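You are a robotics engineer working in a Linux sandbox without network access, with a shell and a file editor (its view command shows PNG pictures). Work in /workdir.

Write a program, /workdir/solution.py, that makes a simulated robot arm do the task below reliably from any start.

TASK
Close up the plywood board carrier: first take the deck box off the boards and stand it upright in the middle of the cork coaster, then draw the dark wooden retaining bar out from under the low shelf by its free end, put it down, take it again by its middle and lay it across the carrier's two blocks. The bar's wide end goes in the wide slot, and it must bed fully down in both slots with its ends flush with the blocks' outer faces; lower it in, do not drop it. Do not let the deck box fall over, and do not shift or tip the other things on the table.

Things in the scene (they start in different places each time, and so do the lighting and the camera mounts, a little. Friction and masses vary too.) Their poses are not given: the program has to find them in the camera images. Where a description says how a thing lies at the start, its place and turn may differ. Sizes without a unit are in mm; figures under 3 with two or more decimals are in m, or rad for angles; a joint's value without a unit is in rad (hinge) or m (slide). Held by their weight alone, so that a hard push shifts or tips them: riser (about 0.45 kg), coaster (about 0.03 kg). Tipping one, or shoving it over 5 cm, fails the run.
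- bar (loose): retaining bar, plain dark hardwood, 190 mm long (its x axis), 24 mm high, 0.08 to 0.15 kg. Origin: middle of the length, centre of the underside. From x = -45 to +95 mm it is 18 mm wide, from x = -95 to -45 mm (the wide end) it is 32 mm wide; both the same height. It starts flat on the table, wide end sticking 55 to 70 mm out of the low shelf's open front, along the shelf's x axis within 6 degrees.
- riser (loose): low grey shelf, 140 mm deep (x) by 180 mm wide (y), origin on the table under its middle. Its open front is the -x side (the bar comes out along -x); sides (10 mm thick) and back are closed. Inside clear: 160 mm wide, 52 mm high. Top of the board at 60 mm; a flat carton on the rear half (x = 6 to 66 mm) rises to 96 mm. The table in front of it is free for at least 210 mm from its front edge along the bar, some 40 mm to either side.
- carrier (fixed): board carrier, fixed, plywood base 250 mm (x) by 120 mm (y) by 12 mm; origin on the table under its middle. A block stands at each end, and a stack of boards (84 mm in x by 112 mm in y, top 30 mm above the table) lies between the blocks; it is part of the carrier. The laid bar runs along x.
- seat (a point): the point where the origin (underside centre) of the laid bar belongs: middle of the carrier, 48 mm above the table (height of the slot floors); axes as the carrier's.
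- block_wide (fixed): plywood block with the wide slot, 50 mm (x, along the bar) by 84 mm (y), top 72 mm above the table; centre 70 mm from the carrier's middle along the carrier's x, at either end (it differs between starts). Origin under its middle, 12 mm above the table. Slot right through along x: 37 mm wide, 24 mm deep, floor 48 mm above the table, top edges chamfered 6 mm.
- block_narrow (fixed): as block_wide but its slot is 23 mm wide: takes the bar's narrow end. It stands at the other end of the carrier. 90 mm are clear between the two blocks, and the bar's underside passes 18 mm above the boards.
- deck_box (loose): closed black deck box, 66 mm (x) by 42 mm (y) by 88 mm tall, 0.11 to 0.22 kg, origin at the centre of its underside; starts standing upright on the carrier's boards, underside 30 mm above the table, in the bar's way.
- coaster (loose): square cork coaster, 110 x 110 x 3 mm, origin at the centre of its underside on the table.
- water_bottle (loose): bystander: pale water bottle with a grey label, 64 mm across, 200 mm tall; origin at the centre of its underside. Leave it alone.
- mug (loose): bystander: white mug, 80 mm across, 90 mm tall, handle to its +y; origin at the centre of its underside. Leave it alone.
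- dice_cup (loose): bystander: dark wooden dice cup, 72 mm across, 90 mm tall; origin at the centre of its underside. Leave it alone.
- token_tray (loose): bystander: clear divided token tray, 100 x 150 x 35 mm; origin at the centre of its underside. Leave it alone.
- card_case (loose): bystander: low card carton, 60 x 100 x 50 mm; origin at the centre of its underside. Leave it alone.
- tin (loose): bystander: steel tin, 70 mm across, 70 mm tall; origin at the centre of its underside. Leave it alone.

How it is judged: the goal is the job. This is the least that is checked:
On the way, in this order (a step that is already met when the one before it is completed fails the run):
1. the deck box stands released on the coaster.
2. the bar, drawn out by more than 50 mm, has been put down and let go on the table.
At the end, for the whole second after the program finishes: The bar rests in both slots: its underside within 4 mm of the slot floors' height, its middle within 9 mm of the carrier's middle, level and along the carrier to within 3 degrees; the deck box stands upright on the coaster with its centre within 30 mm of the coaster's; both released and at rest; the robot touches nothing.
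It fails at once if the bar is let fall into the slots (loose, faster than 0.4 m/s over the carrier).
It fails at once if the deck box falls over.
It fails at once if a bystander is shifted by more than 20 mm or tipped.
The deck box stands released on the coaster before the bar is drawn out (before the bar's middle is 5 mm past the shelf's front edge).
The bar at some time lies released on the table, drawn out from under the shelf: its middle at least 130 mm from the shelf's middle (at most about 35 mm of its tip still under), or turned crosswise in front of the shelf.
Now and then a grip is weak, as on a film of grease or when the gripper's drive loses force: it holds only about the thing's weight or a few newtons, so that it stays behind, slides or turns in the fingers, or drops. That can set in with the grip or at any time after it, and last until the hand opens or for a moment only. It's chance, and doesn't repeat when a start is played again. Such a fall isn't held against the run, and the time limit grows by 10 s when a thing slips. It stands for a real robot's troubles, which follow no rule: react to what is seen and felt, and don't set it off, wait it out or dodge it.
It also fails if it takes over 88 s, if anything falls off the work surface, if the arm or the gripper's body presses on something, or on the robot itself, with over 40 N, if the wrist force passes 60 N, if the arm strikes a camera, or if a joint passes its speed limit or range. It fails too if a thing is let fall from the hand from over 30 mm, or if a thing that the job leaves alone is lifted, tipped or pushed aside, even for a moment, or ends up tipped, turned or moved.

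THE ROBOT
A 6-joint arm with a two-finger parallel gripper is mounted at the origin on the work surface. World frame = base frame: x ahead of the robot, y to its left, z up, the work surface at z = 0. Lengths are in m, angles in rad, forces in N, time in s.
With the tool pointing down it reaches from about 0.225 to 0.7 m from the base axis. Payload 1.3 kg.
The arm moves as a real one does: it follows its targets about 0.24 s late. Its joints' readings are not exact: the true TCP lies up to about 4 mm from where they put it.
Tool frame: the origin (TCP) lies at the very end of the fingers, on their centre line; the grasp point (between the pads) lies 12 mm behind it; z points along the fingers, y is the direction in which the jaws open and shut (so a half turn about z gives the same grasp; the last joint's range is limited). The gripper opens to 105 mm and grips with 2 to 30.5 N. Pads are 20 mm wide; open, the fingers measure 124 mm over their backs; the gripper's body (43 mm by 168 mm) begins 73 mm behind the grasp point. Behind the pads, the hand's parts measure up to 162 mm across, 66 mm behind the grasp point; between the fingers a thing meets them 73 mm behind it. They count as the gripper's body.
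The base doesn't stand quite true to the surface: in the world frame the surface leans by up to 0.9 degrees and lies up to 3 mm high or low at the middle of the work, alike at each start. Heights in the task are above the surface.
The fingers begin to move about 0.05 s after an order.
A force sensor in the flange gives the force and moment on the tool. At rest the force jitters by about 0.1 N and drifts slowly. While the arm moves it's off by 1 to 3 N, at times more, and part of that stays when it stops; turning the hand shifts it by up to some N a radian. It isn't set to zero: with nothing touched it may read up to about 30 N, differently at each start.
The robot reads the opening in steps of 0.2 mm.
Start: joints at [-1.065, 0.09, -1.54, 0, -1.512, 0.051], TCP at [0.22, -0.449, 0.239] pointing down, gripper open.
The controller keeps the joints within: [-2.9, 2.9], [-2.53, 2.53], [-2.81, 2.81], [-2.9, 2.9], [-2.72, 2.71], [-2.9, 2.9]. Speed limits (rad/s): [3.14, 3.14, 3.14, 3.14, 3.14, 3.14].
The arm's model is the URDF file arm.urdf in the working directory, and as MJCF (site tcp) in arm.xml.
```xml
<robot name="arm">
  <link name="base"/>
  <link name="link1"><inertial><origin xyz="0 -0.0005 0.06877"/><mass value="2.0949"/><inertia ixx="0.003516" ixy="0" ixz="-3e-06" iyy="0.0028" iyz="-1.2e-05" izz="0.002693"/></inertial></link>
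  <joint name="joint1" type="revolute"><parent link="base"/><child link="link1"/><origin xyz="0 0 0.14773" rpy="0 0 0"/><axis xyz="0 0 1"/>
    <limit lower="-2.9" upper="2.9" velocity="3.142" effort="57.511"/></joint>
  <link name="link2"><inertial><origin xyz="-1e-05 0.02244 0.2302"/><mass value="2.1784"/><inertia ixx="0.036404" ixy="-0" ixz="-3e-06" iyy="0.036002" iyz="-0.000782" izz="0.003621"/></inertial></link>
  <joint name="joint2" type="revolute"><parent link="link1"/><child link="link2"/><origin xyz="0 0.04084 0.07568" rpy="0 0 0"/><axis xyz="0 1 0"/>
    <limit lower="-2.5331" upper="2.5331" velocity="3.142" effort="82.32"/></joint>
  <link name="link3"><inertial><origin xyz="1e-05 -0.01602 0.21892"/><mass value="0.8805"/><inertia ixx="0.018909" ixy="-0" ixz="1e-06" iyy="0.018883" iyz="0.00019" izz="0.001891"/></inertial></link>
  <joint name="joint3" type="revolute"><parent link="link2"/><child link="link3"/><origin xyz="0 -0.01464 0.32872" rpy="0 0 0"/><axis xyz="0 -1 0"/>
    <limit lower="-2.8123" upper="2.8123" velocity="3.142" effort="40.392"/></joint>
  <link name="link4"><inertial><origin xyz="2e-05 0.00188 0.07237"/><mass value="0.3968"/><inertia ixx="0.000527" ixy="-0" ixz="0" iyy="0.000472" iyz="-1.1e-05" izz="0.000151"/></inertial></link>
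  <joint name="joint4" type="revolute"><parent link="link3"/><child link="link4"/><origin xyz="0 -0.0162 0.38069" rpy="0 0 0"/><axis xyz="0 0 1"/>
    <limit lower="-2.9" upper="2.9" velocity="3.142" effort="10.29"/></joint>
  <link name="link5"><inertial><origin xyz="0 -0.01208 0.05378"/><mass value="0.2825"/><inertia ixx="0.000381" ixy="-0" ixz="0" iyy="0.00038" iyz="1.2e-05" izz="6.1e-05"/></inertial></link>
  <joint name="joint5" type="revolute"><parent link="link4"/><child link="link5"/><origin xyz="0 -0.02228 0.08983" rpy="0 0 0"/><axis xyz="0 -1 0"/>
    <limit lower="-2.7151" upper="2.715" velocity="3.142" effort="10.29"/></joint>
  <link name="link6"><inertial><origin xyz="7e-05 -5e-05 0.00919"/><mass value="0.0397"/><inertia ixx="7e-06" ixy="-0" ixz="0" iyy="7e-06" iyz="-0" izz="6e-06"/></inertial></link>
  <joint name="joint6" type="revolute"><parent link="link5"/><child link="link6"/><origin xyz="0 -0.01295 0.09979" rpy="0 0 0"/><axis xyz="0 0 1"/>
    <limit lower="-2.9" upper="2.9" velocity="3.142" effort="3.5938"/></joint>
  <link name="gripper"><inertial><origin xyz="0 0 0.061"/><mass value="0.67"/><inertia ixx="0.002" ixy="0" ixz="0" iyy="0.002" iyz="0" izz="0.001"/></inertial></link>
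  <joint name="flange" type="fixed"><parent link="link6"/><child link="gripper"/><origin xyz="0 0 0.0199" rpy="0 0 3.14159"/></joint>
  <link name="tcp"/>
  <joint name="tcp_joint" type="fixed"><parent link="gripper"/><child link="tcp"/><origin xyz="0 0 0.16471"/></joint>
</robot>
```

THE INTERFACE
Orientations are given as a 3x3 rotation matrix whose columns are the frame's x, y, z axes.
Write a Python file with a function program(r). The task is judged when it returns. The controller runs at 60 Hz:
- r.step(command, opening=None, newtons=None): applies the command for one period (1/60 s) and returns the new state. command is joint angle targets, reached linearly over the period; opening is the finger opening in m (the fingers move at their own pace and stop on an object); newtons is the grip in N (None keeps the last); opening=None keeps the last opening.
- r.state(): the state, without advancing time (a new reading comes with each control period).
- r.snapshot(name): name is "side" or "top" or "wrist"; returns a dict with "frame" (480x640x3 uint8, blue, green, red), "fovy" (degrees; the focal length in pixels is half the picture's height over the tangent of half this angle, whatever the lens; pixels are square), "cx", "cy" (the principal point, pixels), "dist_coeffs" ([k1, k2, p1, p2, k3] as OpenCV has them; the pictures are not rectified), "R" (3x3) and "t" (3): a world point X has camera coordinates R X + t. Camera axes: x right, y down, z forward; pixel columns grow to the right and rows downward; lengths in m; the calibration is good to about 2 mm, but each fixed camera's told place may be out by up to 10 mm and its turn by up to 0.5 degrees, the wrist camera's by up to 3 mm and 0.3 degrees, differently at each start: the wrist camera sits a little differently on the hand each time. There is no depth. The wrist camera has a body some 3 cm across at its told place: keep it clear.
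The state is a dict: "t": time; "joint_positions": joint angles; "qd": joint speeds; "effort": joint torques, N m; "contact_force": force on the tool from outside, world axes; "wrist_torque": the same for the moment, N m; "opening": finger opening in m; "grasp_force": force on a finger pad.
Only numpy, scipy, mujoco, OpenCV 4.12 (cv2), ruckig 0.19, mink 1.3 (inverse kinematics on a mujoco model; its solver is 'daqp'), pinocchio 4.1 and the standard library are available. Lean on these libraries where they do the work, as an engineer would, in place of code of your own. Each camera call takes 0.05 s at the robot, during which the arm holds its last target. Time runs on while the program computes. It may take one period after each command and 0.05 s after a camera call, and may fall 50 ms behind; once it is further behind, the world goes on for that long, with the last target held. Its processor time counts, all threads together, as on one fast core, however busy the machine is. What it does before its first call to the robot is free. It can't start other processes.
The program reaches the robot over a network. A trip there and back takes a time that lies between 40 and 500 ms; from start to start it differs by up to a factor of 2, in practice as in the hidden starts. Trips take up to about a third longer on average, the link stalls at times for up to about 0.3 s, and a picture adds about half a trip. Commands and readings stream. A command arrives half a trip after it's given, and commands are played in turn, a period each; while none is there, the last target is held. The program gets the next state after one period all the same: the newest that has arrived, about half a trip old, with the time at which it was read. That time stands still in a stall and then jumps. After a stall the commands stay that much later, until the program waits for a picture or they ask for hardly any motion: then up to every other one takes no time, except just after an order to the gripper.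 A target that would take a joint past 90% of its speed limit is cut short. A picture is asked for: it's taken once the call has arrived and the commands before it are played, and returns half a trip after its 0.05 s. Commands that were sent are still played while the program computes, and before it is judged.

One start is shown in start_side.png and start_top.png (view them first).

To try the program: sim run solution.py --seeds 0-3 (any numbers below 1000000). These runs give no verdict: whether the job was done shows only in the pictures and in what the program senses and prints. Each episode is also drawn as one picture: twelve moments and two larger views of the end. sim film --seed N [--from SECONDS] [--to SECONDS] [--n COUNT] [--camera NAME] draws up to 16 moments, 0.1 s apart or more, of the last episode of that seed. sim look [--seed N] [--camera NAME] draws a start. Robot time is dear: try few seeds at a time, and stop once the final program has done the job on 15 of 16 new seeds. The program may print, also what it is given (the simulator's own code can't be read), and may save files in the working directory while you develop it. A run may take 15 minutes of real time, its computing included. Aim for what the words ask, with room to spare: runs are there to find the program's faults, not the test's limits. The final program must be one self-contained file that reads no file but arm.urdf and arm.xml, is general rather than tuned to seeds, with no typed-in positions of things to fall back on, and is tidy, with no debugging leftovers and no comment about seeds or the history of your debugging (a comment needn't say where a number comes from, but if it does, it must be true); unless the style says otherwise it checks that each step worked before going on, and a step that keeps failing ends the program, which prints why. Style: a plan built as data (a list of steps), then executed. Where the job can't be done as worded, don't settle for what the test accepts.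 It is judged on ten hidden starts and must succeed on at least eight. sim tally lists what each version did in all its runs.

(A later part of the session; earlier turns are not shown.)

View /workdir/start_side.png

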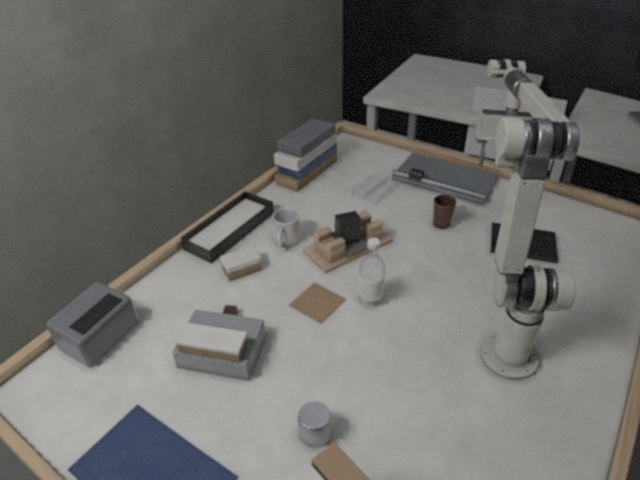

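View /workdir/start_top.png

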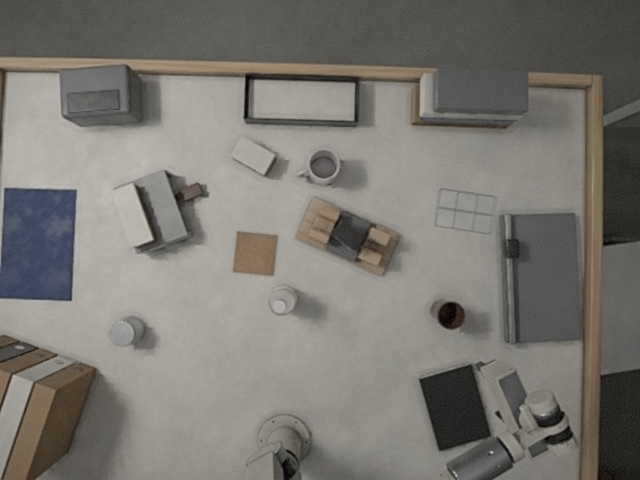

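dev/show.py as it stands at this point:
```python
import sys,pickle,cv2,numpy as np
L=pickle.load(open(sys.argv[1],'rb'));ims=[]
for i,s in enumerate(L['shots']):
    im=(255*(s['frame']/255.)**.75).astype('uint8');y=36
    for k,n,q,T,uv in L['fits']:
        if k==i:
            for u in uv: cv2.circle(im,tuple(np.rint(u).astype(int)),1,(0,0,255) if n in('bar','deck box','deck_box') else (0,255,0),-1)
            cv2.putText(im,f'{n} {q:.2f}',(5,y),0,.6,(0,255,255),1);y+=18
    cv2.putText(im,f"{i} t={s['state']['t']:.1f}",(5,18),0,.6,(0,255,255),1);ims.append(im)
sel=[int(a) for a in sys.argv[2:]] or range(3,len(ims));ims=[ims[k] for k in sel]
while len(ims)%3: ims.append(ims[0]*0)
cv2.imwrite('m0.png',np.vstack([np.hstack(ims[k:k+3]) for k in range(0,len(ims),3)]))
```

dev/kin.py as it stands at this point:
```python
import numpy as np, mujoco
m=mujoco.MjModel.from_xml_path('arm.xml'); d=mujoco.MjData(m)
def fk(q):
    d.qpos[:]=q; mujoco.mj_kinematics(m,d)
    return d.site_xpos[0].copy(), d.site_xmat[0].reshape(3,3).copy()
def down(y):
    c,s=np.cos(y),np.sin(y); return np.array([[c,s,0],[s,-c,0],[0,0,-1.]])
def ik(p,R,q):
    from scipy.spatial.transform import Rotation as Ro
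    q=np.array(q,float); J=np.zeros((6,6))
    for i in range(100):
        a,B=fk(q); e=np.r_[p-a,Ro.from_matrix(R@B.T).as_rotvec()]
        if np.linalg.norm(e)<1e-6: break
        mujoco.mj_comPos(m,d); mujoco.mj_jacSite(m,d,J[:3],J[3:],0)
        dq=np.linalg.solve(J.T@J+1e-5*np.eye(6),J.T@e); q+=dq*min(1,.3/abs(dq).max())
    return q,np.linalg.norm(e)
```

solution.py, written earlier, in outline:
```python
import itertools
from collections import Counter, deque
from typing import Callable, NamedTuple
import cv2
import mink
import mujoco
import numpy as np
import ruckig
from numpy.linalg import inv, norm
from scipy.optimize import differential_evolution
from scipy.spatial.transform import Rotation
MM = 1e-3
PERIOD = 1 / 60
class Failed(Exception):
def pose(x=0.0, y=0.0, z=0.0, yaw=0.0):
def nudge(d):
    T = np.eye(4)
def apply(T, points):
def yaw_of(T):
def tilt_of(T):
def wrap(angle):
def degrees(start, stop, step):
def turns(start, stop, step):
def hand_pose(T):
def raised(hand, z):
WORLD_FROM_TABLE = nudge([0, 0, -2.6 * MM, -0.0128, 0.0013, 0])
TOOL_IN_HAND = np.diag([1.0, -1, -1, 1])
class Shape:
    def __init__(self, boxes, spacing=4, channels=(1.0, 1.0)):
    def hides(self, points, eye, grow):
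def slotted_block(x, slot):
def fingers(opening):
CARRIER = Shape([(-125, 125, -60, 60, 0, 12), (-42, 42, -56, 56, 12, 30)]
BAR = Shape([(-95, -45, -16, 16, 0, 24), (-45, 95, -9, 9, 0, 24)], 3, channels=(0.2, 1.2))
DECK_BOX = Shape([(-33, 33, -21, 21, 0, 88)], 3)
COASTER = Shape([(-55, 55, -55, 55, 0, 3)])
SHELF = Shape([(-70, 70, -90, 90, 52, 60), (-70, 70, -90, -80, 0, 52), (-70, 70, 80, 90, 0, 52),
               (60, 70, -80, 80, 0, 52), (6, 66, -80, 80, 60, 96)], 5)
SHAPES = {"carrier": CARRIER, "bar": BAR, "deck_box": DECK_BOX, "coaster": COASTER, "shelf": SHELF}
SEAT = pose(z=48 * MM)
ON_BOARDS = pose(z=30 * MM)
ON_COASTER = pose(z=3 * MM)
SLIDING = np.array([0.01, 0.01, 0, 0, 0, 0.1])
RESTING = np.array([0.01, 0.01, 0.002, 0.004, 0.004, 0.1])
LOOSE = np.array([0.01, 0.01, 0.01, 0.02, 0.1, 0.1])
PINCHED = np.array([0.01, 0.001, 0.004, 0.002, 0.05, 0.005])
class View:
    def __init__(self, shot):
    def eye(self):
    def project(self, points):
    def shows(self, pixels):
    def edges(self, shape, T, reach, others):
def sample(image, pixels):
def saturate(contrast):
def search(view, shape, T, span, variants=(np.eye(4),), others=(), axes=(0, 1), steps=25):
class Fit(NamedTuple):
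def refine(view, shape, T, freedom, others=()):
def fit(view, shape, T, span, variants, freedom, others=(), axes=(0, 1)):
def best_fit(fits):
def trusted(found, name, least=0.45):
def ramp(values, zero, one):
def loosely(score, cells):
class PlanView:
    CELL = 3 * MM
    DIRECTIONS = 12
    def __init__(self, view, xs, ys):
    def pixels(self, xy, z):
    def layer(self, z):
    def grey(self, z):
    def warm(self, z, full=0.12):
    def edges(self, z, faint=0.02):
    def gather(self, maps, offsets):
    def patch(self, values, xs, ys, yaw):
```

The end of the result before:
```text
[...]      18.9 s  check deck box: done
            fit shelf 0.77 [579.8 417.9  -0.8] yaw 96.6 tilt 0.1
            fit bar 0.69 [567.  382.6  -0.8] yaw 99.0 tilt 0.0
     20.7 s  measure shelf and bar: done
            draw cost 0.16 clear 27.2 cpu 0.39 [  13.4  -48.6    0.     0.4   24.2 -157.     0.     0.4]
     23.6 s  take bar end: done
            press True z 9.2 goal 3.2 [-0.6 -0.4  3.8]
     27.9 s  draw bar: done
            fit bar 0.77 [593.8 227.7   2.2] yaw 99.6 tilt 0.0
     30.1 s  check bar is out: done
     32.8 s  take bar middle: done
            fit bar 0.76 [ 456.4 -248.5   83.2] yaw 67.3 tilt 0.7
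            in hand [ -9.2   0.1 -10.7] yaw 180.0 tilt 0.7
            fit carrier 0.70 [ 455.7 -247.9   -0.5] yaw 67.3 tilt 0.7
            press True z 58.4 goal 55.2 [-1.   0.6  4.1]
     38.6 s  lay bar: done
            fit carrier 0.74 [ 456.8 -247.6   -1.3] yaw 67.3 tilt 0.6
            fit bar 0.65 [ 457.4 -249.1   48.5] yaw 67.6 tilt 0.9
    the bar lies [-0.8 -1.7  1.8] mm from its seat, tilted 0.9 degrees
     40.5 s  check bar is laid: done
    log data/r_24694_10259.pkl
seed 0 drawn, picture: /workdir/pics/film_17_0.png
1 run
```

```bash
cd /workdir; python dev/show.py data/r_24694_10259.pkl; cat > dev/tr.py <<'E'
import sys,pickle;sys.path.insert(0,'dev');sys.path.insert(0,'.')
from kin import *
from solution import WORLD_FROM_TABLE,inv,apply
np.set_printoptions(precision=1,suppress=True,linewidth=170)
L=pickle.load(open(sys.argv[1],'rb'));a,b,n=float(sys.argv[2]),float(sys.argv[3]),int(sys.argv[4])
P=lambda q:apply(inv(WORLD_FROM_TABLE),fk(q)[0])*1e3;f0=None
for i,(c,k,s) in enumerate(L['trace']):
    if a<s['t']<b and (i%n==0 or k):
        f0=s['contact_force'] if f0 is None else f0
        print('%.2f'%s['t'],P(c),P(s['joint_positions']),s['contact_force']-f0,(s['wrist_torque']*100).round(0),'%.1f %.1f'%(s['opening']*1e3,s['grasp_force']),k or '')
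E
python dev/tr.py data/r_24694_10259.pkl 22 28.2 5;  python dev/tr.py data/r_24694_10259.pkl 36 39 4
```

View /workdir/m0.png

View /workdir/pics/film_17_0.png

```text
22.02 [578.9 307.5  31.2] [579.9 308.4  53.6] [0. 0. 0.] [ 56. -13.  15.] 54.1 0.0 
22.09 [578.9 307.5  31.2] [579.5 308.   44.1] [-0.3 -0.4  0.6] [ 56. -12.  16.] 54.1 0.0 
22.18 [578.9 307.5  31.2] [579.4 307.9  37.9] [-0.2 -0.   0.1] [ 55. -13.  17.] 54.1 0.0 
22.27 [578.9 307.5  31.2] [579.4 307.9  35.3] [-0.3  0.1  1.1] [ 56. -12.  15.] 54.1 0.0 
22.34 [578.9 307.5  30.8] [579.4 307.9  33.9] [0.1 0.2 0.7] [ 57. -13.  16.] 54.1 0.0 
22.43 [578.9 307.5  26.7] [579.3 307.8  32.9] [0.  0.3 1.1] [ 57. -13.  16.] 54.1 0.0 
22.52 [578.9 307.5  20.1] [579.2 307.8  32.2] [-0.3  0.4  1.1] [ 57. -12.  16.] 54.1 0.0 
22.60 [578.9 307.5  13.4] [579.3 307.8  30.9] [-0.7  0.1  1.2] [ 57. -13.  15.] 54.1 0.0 
22.68 [578.9 307.5   7.8] [579.3 307.8  27.8] [-0.3 -0.3  1. ] [ 56. -13.  16.] 54.1 0.0 
22.77 [578.9 307.5   6.2] [579.1 307.7  22.9] [-0.5 -0.2  1.5] [ 57. -13.  16.] 54.1 0.0 
22.85 [578.9 307.5   6.2] [578.9 307.6  17.2] [0.1 0.2 0.5] [ 57. -13.  15.] 54.1 0.0 
22.93 [578.9 307.5   6.2] [578.6 307.4  12.2] [-0.7  0.6  0.6] [ 57. -13.  16.] 54.1 0.0 
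23.01 [578.9 307.5   6.2] [578.5 307.3   9.4] [-0.8  0.1  0.9] [ 55. -12.  15.] 54.1 0.0 
23.09 [578.9 307.5   6.2] [578.7 307.4   7.9] [-0.2 -0.4  0.8] [ 54. -13.  16.] 54.1 0.0 
23.18 [578.9 307.5   6.2] [578.8 307.5   7.1] [-0.8 -0.2  0.7] [ 57. -12.  16.] 54.1 0.0 
23.20 [578.9 307.5   6.2] [578.9 307.5   7.1] [-0.7 -0.   0.8] [ 56. -12.  16.] 54.1 0.0 {'opening': 0.0, 'newtons': 28.0}
23.27 [578.9 307.5   6.2] [578.9 307.5   6.8] [-0.4 -0.1  0.6] [ 56. -12.  16.] 54.1 0.0 
23.34 [578.9 307.5   6.2] [578.9 307.6   6.6] [-0.2 -0.1  0.7] [ 56. -12.  15.] 52.3 0.0 
23.43 [578.9 307.5   6.2] [578.9 307.6   6.5] [-0.1 -0.2  0.9] [ 56. -12.  16.] 38.2 0.0 
23.52 [578.9 307.5   6.2] [579.  307.6   6.4] [-0.6  0.3  1. ] [ 57. -15.  15.] 31.7 28.0 
23.60 [578.9 307.5   6.2] [579.  307.6   6.4] [-0.4  0.2  1.3] [ 56. -13.  15.] 31.7 28.0 
23.68 [578.9 307.5   7.4] [579.  307.6   6.4] [-0.4 -0.   1.5] [ 58. -15.  16.] 32.0 11.8 
23.77 [578.9 307.5   9.1] [579.  307.6   6.4] [-0.3 -0.2  1. ] [ 56. -16.  15.] 32.0 4.9 
23.81 [578.9 307.5   9.2] [579.  307.6   6.4] [-0.5 -0.1  1.2] [ 56. -16.  14.] 32.0 4.8 
23.93 [579.5 305.2   9.2] [579.  307.6   6.4] [-0.1 -0.1  0.9] [ 56. -18.  15.] 32.0 4.8 
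24.02 [581.6 297.4   9.2] [578.6 307.4   6.4] [-0.4  0.2  0.7] [ 58. -18.  15.] 32.0 4.8 
24.06 [584.5 287.1   9.2] [578.5 307.2   6.4] [-0.3  0.1  0.6] [ 60. -15.  16.] 32.0 4.8 
24.06 [587.4 276.6   9.2] [578.5 307.2   6.4] [-0.3  0.1  0.6] [ 60. -15.  16.] 32.0 4.8 
24.06 [590.1 266.5   9.2] [578.5 307.2   6.4] [-0.3  0.1  0.6] [ 60. -15.  16.] 32.0 4.8 
24.35 [591.9 260.1   9.2] [580.3 297.6   6.3] [-0.2  0.1  0. ] [ 58. -14.  16.] 32.0 4.8 
24.43 [592.2 258.9   9.2] [581.  296.    7.3] [-0.5  0.2  0.1] [ 60. -11.  15.] 32.0 4.8 
24.52 [592.2 258.9   9.2] [582.3 292.9   8.1] [-0.9  0.3  0.3] [ 63. -11.  17.] 32.0 4.8 
24.60 [592.2 258.9   9.2] [584.2 286.8   8.6] [-0.5  0.7  0.5] [ 62. -11.  16.] 32.0 4.8 
24.68 [592.2 258.9   9.2] [586.6 278.6   8.8] [-0.9  1.   0.2] [ 60. -12.  16.] 32.0 4.8 
24.77 [592.2 258.9   9.2] [588.9 270.7   9. ] [-0.8 -0.2 -0.3] [ 58. -12.  17.] 32.0 4.8 
24.84 [592.2 258.9   9.2] [590.4 265.6   9.1] [ 0.4  0.2 -0. ] [ 56. -13.  16.] 32.0 4.8 
24.93 [592.2 258.9   9.2] [591.4 262.1   9.2] [-0.5  0.6 -0.1] [ 57. -12.  16.] 32.0 4.8 
25.01 [592.2 258.9   9.2] [591.8 260.7   9.2] [-0.8  0.1  0.1] [ 58. -12.  15.] 32.0 4.8 
25.10 [592.2 258.9   9.2] [592.  259.9   9.2] [-0.6  0.1 -0.1] [ 59. -12.  15.] 32.0 4.8 
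25.18 [592.3 258.5   9.2] [592.1 259.6   9.2] [-0.5  0.2 -0.1] [ 59. -12.  16.] 32.0 4.8 
25.27 [592.7 254.    9.2] [592.1 259.4   9.2] [-0.4  0.2 -0.3] [ 59. -12.  16.] 32.0 4.8 
25.35 [593.7 244.3   9.2] [592.2 259.1   9.2] [-0.9  0.4 -0.1] [ 60. -12.  16.] 32.0 4.8 
25.43 [594.8 233.5   9.2] [592.3 258.    9.2] [-0.5  0.8 -0.4] [ 63. -13.  16.] 32.0 4.8 
25.51 [595.9 222.7   9.2] [592.7 254.2   9.2] [-0.2  0.3  0.4] [ 64. -12.  16.] 32.0 4.8 
25.60 [596.9 211.9   9.2] [593.5 246.7   9.2] [-0.1 -0.1 -0. ] [ 62. -13.  16.] 32.0 4.8 
25.68 [598.  201.2   9.2] [594.5 238.1   9.3] [-1.4  0.7  0.3] [ 61. -12.  15.] 32.0 4.8 
25.77 [599.1 190.4   9.2] [595.5 228.6   9.3] [-0.3  0.7  1.1] [ 61. -13.  16.] 32.0 4.8 
25.85 [600.2 179.6   9.2] [596.5 218.5   9.3] [-0.4  0.   0.5] [ 60. -13.  16.] 32.0 4.8 
25.93 [601.2 168.8   9.2] [597.6 208.1   9.3] [-0.2  0.1  0.6] [ 60. -13.  15.] 32.0 4.8 
26.02 [602.3 158.4   9.2] [598.7 197.6   9.3] [-0.7  0.3  0.5] [ 61. -13.  17.] 32.0 4.8 
26.10 [602.9 151.8   9.2] [599.8 187.    9.3] [-0.3  0.2  1.4] [ 61. -13.  17.] 32.0 4.8 
26.18 [603.1 150.5   9.2] [600.8 176.4   9.3] [-0.7  0.3  0.2] [ 60. -13.  15.] 32.0 4.8 
26.26 [603.1 150.5   9.2] [601.7 167.5   9.4] [-0.4  0.1  0.5] [ 60. -14.  16.] 32.0 4.8 
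26.35 [603.1 150.5   9.2] [602.5 159.5   9.4] [-0.1 -0.2  0.6] [ 58. -14.  17.] 32.0 4.8 
26.43 [603.1 150.5   9.2] [602.8 155.3   9.4] [-0.3 -0.2  0.6] [ 59. -13.  16.] 32.0 4.8 
26.52 [603.1 150.5   9.2] [603.  153.2   9.4] [-0.6  0.8  0.7] [ 61. -13.  17.] 32.0 4.8 
26.59 [603.1 150.5   9.2] [603.1 152.2   9.4] [-0.8  0.2  0.9] [ 60. -13.  16.] 32.0 4.8 
26.68 [603.1 150.5   9.2] [603.1 151.5   9.3] [-0.7  0.7  0.6] [ 62. -12.  15.] 32.0 4.8 
26.72 [603.1 150.5   9.2] [603.1 151.4   9.3] [-0.3  0.5  0.6] [ 61. -14.  16.] 32.0 4.8 {'newtons': 8.0}
26.76 [603.1 150.5   9. ] [603.1 151.2   9.3] [-0.4  0.1  0.4] [ 61. -13.  15.] 32.0 4.8 
26.85 [603.1 150.5   8. ] [603.1 151.    9.3] [-0.8  0.6  0.8] [ 61. -13.  15.] 32.0 8.0 
26.92 [603.1 150.5   7. ] [603.1 150.9   9.3] [-0.4  0.4  0.8] [ 62. -13.  15.] 32.0 8.0 
26.92 [603.1 150.5   6. ] [603.1 150.9   9.3] [-0.4  0.4  0.8] [ 62. -13.  15.] 32.0 8.0 
26.92 [603.1 150.5   5. ] [603.1 150.9   9.3] [-0.4  0.4  0.8] [ 62. -13.  15.] 32.0 8.0 
27.18 [603.1 150.5   4. ] [603.6 150.8   9.2] [-0.8  0.2  2.4] [58. -7. 18.] 32.0 8.0 
27.27 [603.1 150.5   3.2] [603.8 150.8   9.2] [-0.9  0.5  2.9] [58. -7. 18.] 32.0 8.0 
27.34 [603.1 150.5   3.2] [603.9 150.8   9.2] [-0.8  0.4  3.4] [58. -6. 18.] 32.0 8.0 
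27.43 [603.1 150.5   3.2] [604.2 150.8   9.2] [-0.7  0.2  4.1] [56. -7. 18.] 32.0 8.0 
27.50 [604.4 150.8   9.2] [604.5 150.9   9.2] [-1.   0.3  4.8] [53. -3. 18.] 32.0 8.0 {'opening': 0.054, 'newtons': 20}
27.52 [604.4 150.8   9.2] [604.6 150.9   9.2] [-1.   0.4  5.3] [53. -2. 18.] 32.0 8.0 
27.60 [604.4 150.8   9.2] [604.9 151.    9.2] [-1.6 -0.1  7.8] [51. 15. 18.] 32.0 8.0 
27.68 [604.4 150.8   9.2] [605.1 151.    9.2] [-2.   0.2  9. ] [47. 26. 19.] 32.0 20.0 
27.77 [604.4 150.8   9.2] [604.3 150.8   7.6] [-0.3  0.2  0.8] [ 57. -12.  16.] 38.2 0.0 
27.85 [604.4 150.8   9.2] [603.2 150.4   6.5] [-0.8  0.1  0.7] [ 57. -12.  16.] 50.6 0.0 
27.93 [604.4 150.8   9.4] [602.5 150.1   6.2] [-0.4 -0.2  0.6] [ 57. -13.  15.] 53.3 0.0 
28.02 [604.4 150.8  12.7] [602.  150.    6.2] [-0.5  0.2  0.3] [ 57. -12.  16.] 53.8 0.0 
28.10 [604.4 150.8  21.7] [602.5 150.1   6.9] [-0.  -0.1  0.7] [ 57. -13.  15.] 54.1 0.0 
28.18 [604.4 150.8  32.2] [603.2 150.3   7.7] [-0.4 -0.1  0.2] [ 57. -12.  14.] 54.1 0.0 
36.30 [ 452.5 -256.9   93.5] [ 452.6 -256.9   93.7] [0. 0. 0.] [ 55. -33.  17.] 17.9 20.0 
36.37 [ 451.9 -256.6   93.5] [ 452.5 -256.9   93.6] [ 0.1 -0.1 -0. ] [ 55. -34.  16.] 17.9 20.0 
36.43 [ 451.4 -256.3   93.5] [ 452.5 -256.9   93.6] [ 0.1 -0.2 -0.1] [ 55. -33.  17.] 17.9 20.0 
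36.47 [ 451.3 -256.3   93.5] [ 452.5 -256.9   93.6] [ 0.1 -0.2  0. ] [ 56. -34.  18.] 17.9 20.0 {'newtons': 8.0}
36.49 [ 451.3 -256.3   93.4] [ 452.5 -256.9   93.5] [-0.3 -0.3 -0.1] [ 55. -33.  18.] 17.9 20.0 
36.57 [ 451.3 -256.3   92. ] [ 452.1 -256.7   93.1] [-0.1 -0.1  0.1] [ 54. -34.  17.] 17.9 8.0 
36.62 [ 451.3 -256.3   87.7] [ 451.8 -256.5   92.7] [-0.4 -0.3 -0.4] [ 54. -34.  17.] 17.9 8.0 
36.70 [ 451.3 -256.3   82.4] [ 451.4 -256.4   92.2] [-0.3 -0.3  0.2] [ 56. -33.  16.] 17.9 8.0 
36.76 [ 451.3 -256.3   77. ] [ 451.4 -256.4   91.7] [-0.1 -0.2  0.1] [ 54. -32.  17.] 17.9 8.0 
36.83 [ 451.3 -256.3   71.7] [ 451.7 -256.5   90.7] [ 0.  -0.   0.4] [ 54. -32.  17.] 17.9 8.0 
36.90 [ 451.3 -256.3   66.6] [ 451.9 -256.6   88.2] [ 0.  -0.3  0.2] [ 55. -34.  18.] 17.9 8.0 
36.97 [ 451.3 -256.3   63.7] [ 451.9 -256.5   84.2] [-0.3 -0.2 -0. ] [ 54. -32.  16.] 17.9 8.0 
37.03 [ 451.3 -256.3   63.2] [ 451.7 -256.4   79.3] [ 0.2 -0.9 -0.5] [ 55. -32.  17.] 17.9 8.0 
37.10 [ 451.3 -256.3   63.2] [ 451.4 -256.3   74.4] [ 0.1 -0.9  0.3] [ 54. -33.  18.] 17.9 8.0 
37.17 [ 451.3 -256.3   63.2] [ 451.1 -256.2   70.2] [-0.4 -0.4 -0.4] [ 55. -32.  17.] 17.9 8.0 
37.23 [ 451.3 -256.3   63.2] [ 451.  -256.2   67.6] [-0.2 -0.8 -0.2] [ 54. -32.  18.] 17.9 8.0 
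37.29 [ 451.3 -256.3   63.2] [ 451.1 -256.2   65.8] [-0.3 -0.4 -0.2] [ 54. -33.  18.] 17.9 8.0 
37.37 [ 451.3 -256.3   63.2] [ 451.3 -256.3   64.7] [-0.3 -0.3  0.2] [ 53. -33.  17.] 17.9 8.0 
37.42 [ 451.3 -256.3   63.2] [ 451.4 -256.3   64.3] [ 0.  -0.4 -0. ] [ 53. -33.  18.] 17.9 8.0 
37.50 [ 451.3 -256.3   63. ] [ 451.4 -256.4   63.9] [ 0.1 -0.8 -0. ] [ 53. -34.  17.] 17.9 8.0 
37.57 [ 451.3 -256.3   62.3] [ 451.4 -256.4   63.7] [-0.2 -0.6 -0.4] [ 54. -34.  18.] 17.9 8.0 
37.63 [ 451.3 -256.3   61.5] [ 451.4 -256.4   63.5] [ 0.1 -0.7  0. ] [ 54. -33.  17.] 17.9 8.0 
37.70 [ 451.3 -256.3   60.7] [ 451.5 -256.4   63.3] [-0.4 -0.6 -0.2] [ 54. -32.  17.] 17.9 8.0 
37.76 [ 451.3 -256.3   59.9] [ 451.5 -256.4   63. ] [-0.3 -0.5  0.1] [ 53. -32.  17.] 17.9 8.0 
37.83 [ 451.3 -256.3   59.1] [ 451.4 -256.3   62.4] [-0.2 -0.2  0.1] [ 55. -33.  17.] 17.9 8.0 
37.90 [ 451.3 -256.3   58.3] [ 451.4 -256.3   61.8] [-0.7 -0.5  0.5] [ 54. -32.  16.] 17.9 8.0 
37.96 [ 451.3 -256.3   57.5] [ 451.4 -256.3   61.1] [-0.  -0.4 -0.1] [ 56. -32.  17.] 17.9 8.0 
38.03 [ 451.3 -256.3   56.7] [ 451.4 -256.3   60.3] [-0.4  0.  -0.3] [ 55. -32.  18.] 17.9 8.0 
38.10 [ 451.3 -256.3   55.9] [ 451.4 -256.3   59.5] [-0.2 -0.4  0.6] [ 55. -33.  18.] 17.9 8.0 
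38.17 [ 451.3 -256.3   55.2] [ 451.4 -256.3   58.7] [-0.3 -0.5  0.1] [ 54. -32.  17.] 17.9 8.0 
38.23 [ 451.3 -256.3   55.2] [ 451.5 -256.4   58.4] [-1.1  0.1  3.7] [ 60. -23.  16.] 17.9 8.0 
38.30 [ 451.7 -256.5   58.4] [ 451.9 -256.6   58.4] [-1.2  0.7  4.9] [ 63. -11.  17.] 17.9 8.0 {'opening': 0.04, 'newtons': 20}
38.37 [ 451.7 -256.5   58.4] [ 452.2 -256.8   58.4] [-1.6  0.7  7.7] [70. -1. 16.] 17.9 8.0 
38.43 [ 451.7 -256.5   58.4] [ 452.4 -256.9   58.1] [ 0.4 -1.2  1.7] [ 51. -36.  18.] 18.8 0.0 
38.50 [ 451.7 -256.5   58.4] [ 451.8 -256.7   57.1] [-0.3 -0.2  0.4] [ 56. -32.  17.] 28.8 0.0 
38.57 [ 451.7 -256.5   58.4] [ 451.7 -256.7   56.9] [-0.1  0.   0.8] [ 55. -32.  17.] 37.2 0.0 
38.63 [ 451.7 -256.5   58.5] [ 451.4 -256.5   56.9] [-0.6  0.1  0.3] [ 56. -33.  18.] 39.2 0.0 
38.69 [ 451.7 -256.5   59.9] [ 451.2 -256.4   56.9] [-0.1 -0.1  0.2] [ 55. -32.  17.] 39.7 0.0 
38.77 [ 451.7 -256.5   65.2] [ 451.  -256.3   56.9] [ 0.1 -0.3  0.5] [ 55. -33.  18.] 39.9 0.0 
38.83 [ 451.7 -256.5   74.4] [ 450.8 -256.2   56.9] [-0.1 -0.1  0.2] [ 55. -34.  17.] 39.9 0.0 
38.89 [ 451.7 -256.5   84.7] [ 450.3 -256.    56.9] [ 0.1 -0.6  0.5] [ 54. -34.  17.] 39.9 0.0 
38.96 [ 451.7 -256.5   93.7] [ 449.  -255.4   57.1] [ 0.3  0.2 -0.1] [ 55. -34.  17.] 39.9 0.0
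```

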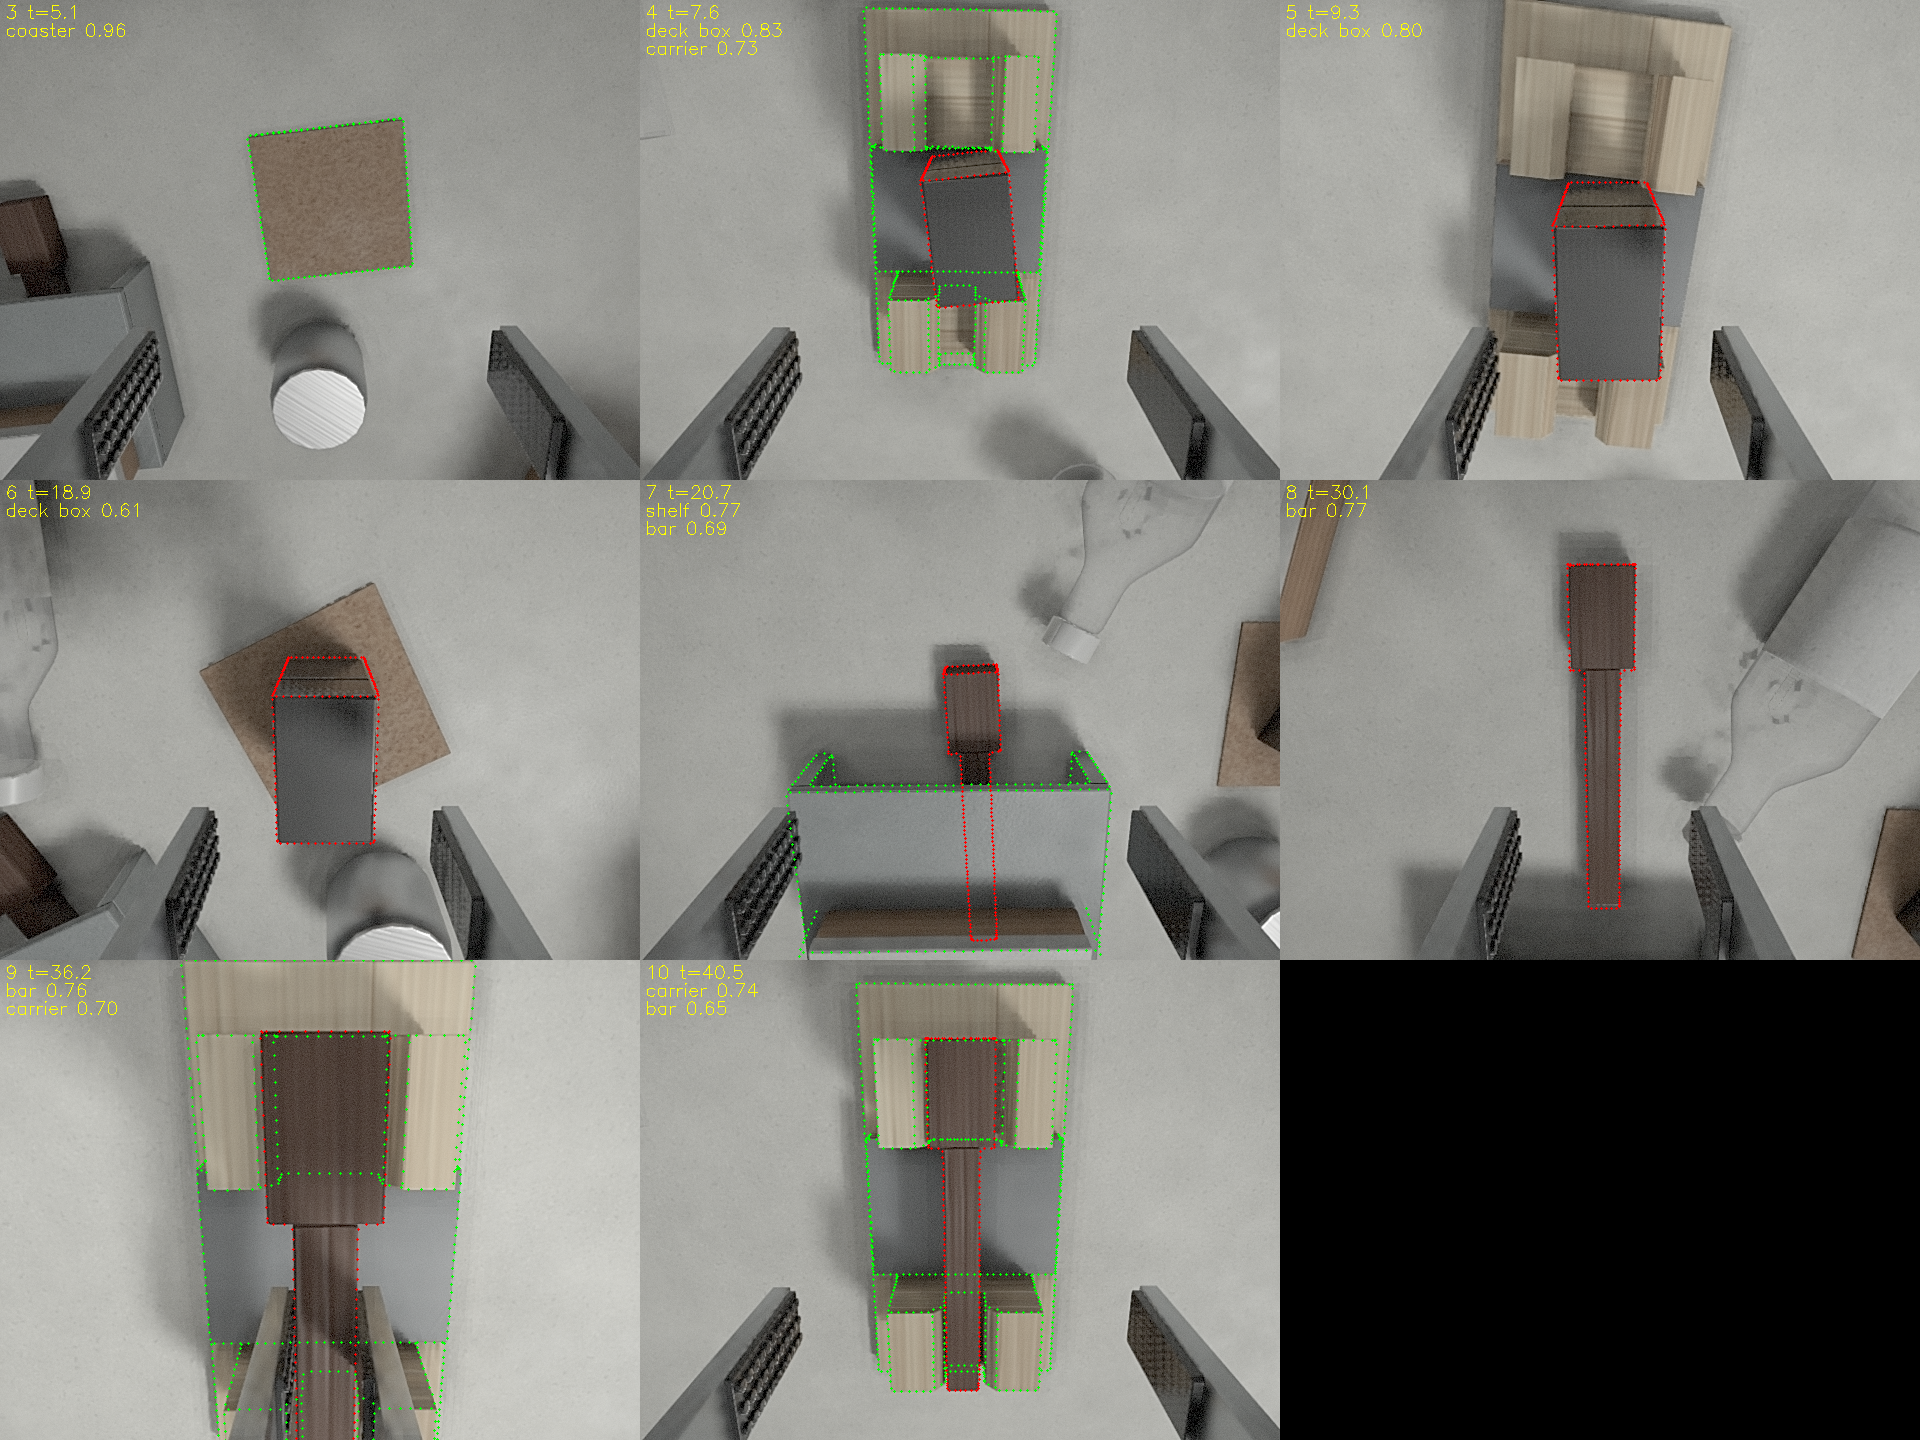

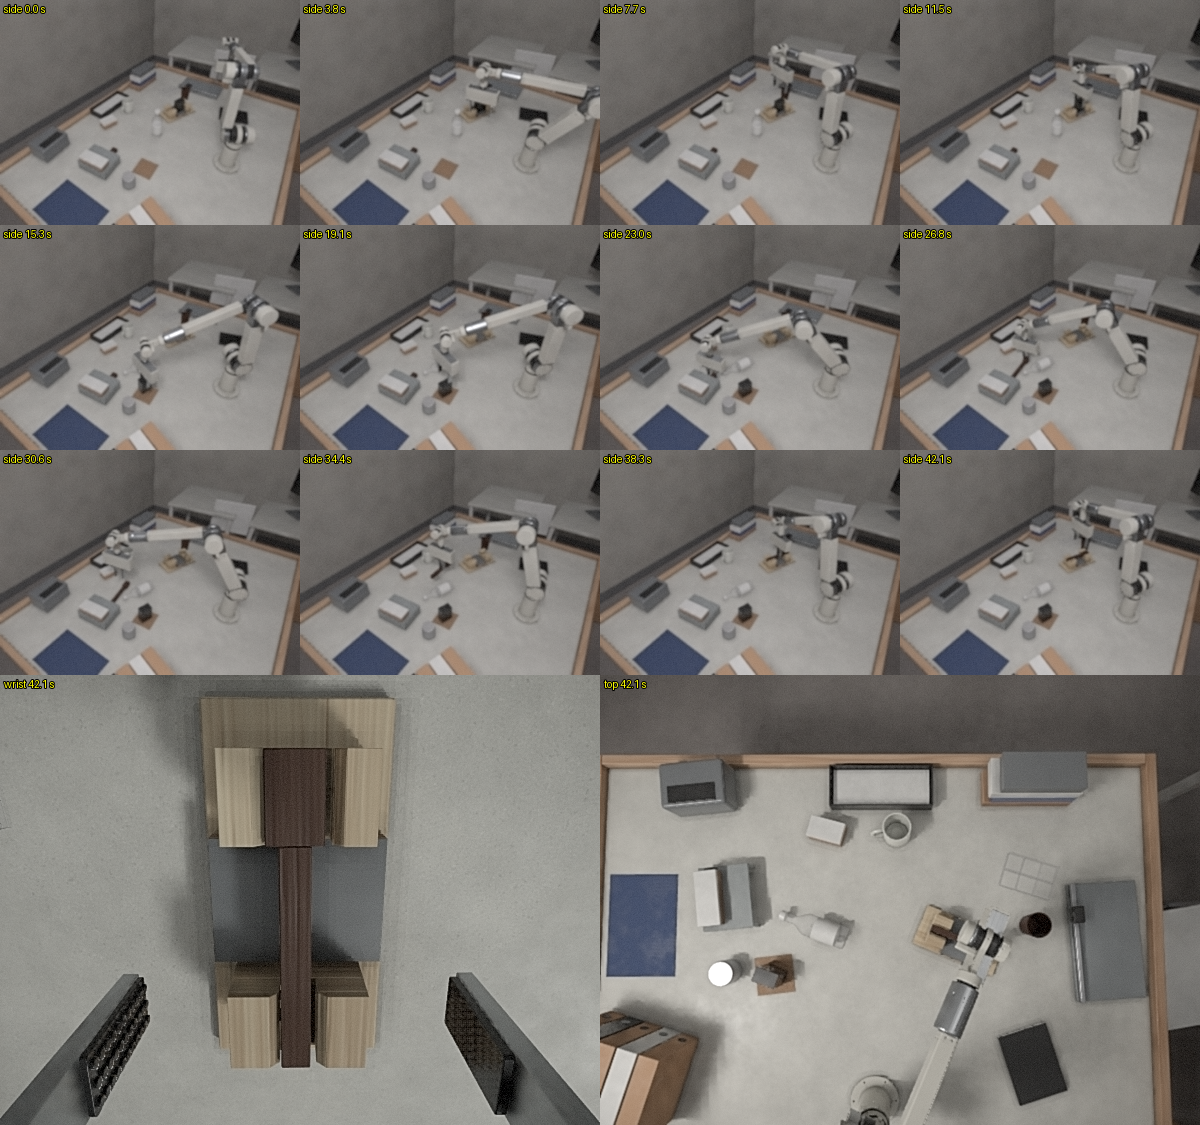

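```bash
cd /workdir; sim film --seed 0 --from 12.3 --to 15.3 --n 12 --camera top; python -c "
import pickle,numpy as np
from solution import *
L=pickle.load(open('data/r_24694_10259.pkl','rb'))
for k,T in L['things'][0].items(): print(k,(T[:3,3]*1e3).round())
"; python dev/tr.py data/r_24694_10259.pkl 11.7 16 8
```

```text
picture: /workdir/pics/part_0_0.png
carrier [ 457. -248.   -1.]
coaster [358. 294.  -1.]
shelf [580. 418.  -1.]
bar [567. 383.  -1.]
dice_cup [ 497. -451.    0.]
mug [449.  41.   0.]
bottle [377. 413.   0.]
tin [773. -64.   0.]
card_case [770. 140.   0.]
tray [ 635. -445.    0.]
deck_box [358. 293.   2.]
11.72 [ 446.6 -250.5   78.7] [ 446.8 -250.6   78.8] [0. 0. 0.] [ 58. -29.  17.] 41.9 20.0 
11.85 [ 446.6 -250.5   81. ] [ 446.8 -250.6   78.9] [ 0.  -0.1  0.2] [ 58. -30.  18.] 41.9 20.0 
11.99 [ 446.6 -250.5  100. ] [ 446.8 -250.6   78.8] [0.3 0.1 0.3] [ 58. -30.  18.] 41.9 20.0 
12.12 [ 446.6 -250.5  130.3] [ 444.4 -249.4   79.1] [ 1.2 -0.8 -2.7] [ 54. -33.  16.] 41.9 20.0 
12.25 [ 446.6 -250.5  150.9] [ 442.7 -248.8   90.8] [ 0.2  0.7 -3.5] [ 57. -28.  16.] 41.9 20.0 
12.39 [ 446.6 -250.5  154.1] [ 444.8 -250.3  117.6] [-0.   0.2 -3. ] [ 55. -29.  17.] 41.9 20.0 
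12.52 [ 446.  -247.   154.1] [ 445.5 -250.9  136.1] [ 0.4  0.4 -2.7] [ 55. -29.  17.] 41.9 20.0 
12.66 [ 442.3 -223.9  154.1] [ 445.6 -251.1  147.1] [ 0.8 -0.6 -1.9] [ 54. -29.  16.] 41.9 20.0 
12.78 [ 434.8 -178.   154.1] [ 446.4 -246.9  152.6] [ 0.3 -1.4 -1.9] [ 47. -33.  17.] 41.9 20.0 
12.93 [ 426.3 -125.4  154.1] [ 443.7 -224.9  154.8] [ 0.8 -2.2 -2.5] [ 47. -31.  17.] 41.9 20.0 
13.06 [417.8 -72.8 154.1] [ 438.  -186.5  155.3] [ 0.6 -1.1 -1.9] [ 49. -30.  17.] 41.9 20.0 
13.19 [409.2 -20.2 154.1] [ 431.4 -139.1  155.8] [ 0.8 -0.6 -1.9] [ 53. -30.  17.] 41.9 20.0 
13.32 [400.7  32.5 154.1] [424.4 -88.2 156. ] [ 1.3 -1.8 -2.4] [ 54. -28.  17.] 41.9 20.0 
13.46 [392.1  85.1 154.1] [416.4 -36.2 156. ] [ 0.6 -0.5 -1.1] [ 54. -29.  17.] 41.9 20.0 
13.59 [383.6 137.8 154.1] [408.1  15.7 155.9] [ 0.9 -1.2 -3.1] [ 52. -28.  17.] 41.9 20.0 
13.72 [375.  190.4 154.1] [399.7  68.3 156. ] [-0.3 -0.7 -2.6] [ 56. -31.  18.] 41.9 20.0 
13.86 [366.6 242.  154.1] [389.1 119.8 156. ] [-0.3 -1.2 -2.5] [ 55. -29.  16.] 41.9 20.0 
13.99 [360.5 279.8 154.1] [380.3 171.5 156.4] [-0.1 -1.1 -0.6] [ 57. -30.  17.] 41.9 20.0 
14.12 [358.4 292.9 154.1] [372.1 221.1 156.9] [ 0.8 -0.3 -2. ] [ 60. -30.  17.] 41.9 20.0 
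14.26 [358.3 293.7 153.9] [364.7 259.1 156.8] [ 0.7 -0.8 -2.9] [ 63. -28.  18.] 41.9 20.0 
14.39 [358.3 293.7 144.9] [360.1 279.7 156.4] [ 0.8 -1.  -2.2] [ 60. -29.  17.] 41.9 20.0 
14.53 [358.3 293.7 118.3] [359.  288.3 154.3] [ 0.7 -0.9 -1.2] [ 57. -29.  17.] 41.9 20.0 
14.65 [358.3 293.7  91.7] [360.6 293.  147.4] [ 0.8 -1.  -0.9] [ 58. -31.  18.] 41.9 20.0 
14.78 [358.3 293.7  82.5] [360.5 294.4 127.1] [ 0.8 -0.8 -0.9] [ 55. -29.  19.] 41.9 20.0 
14.93 [358.3 293.7  82.3] [359.6 294.1 103.5] [ 1.  -1.4 -2.8] [ 56. -30.  18.] 41.9 20.0 
15.06 [358.3 293.7  82.3] [359.  293.8  90.7] [ 0.6 -0.5 -1.9] [ 55. -29.  17.] 41.9 20.0 
15.19 [358.3 293.7  82.3] [358.8 293.9  85.7] [ 1.1 -0.6 -1.7] [ 57. -30.  17.] 41.9 20.0 {'newtons': 8.0}
15.32 [358.3 293.7  78.9] [358.6 294.   84. ] [ 1.  -1.2 -1.7] [ 55. -30.  18.] 41.9 8.0 
15.46 [358.3 293.7  68.5] [358.6 294.   82.8] [ 1.  -0.7 -1.3] [ 57. -30.  17.] 41.9 8.0 
15.59 [358.3 293.7  58.9] [358.6 294.1  78.7] [ 0.9 -1.2 -1.3] [ 56. -31.  18.] 41.9 8.0 
15.72 [358.3 293.7  57.3] [358.3 293.9  71.1] [ 1.3 -0.7 -1.4] [ 57. -30.  18.] 41.9 8.0 
15.86 [358.3 293.7  57.3] [357.8 293.6  62.7] [ 0.8 -0.7 -2.2] [ 57. -30.  18.] 41.9 8.0 
15.99 [358.3 293.7  57.3] [357.9 293.7  59.2] [ 0.5 -0.8 -1.7] [ 58. -30.  18.] 41.9 8.0
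```

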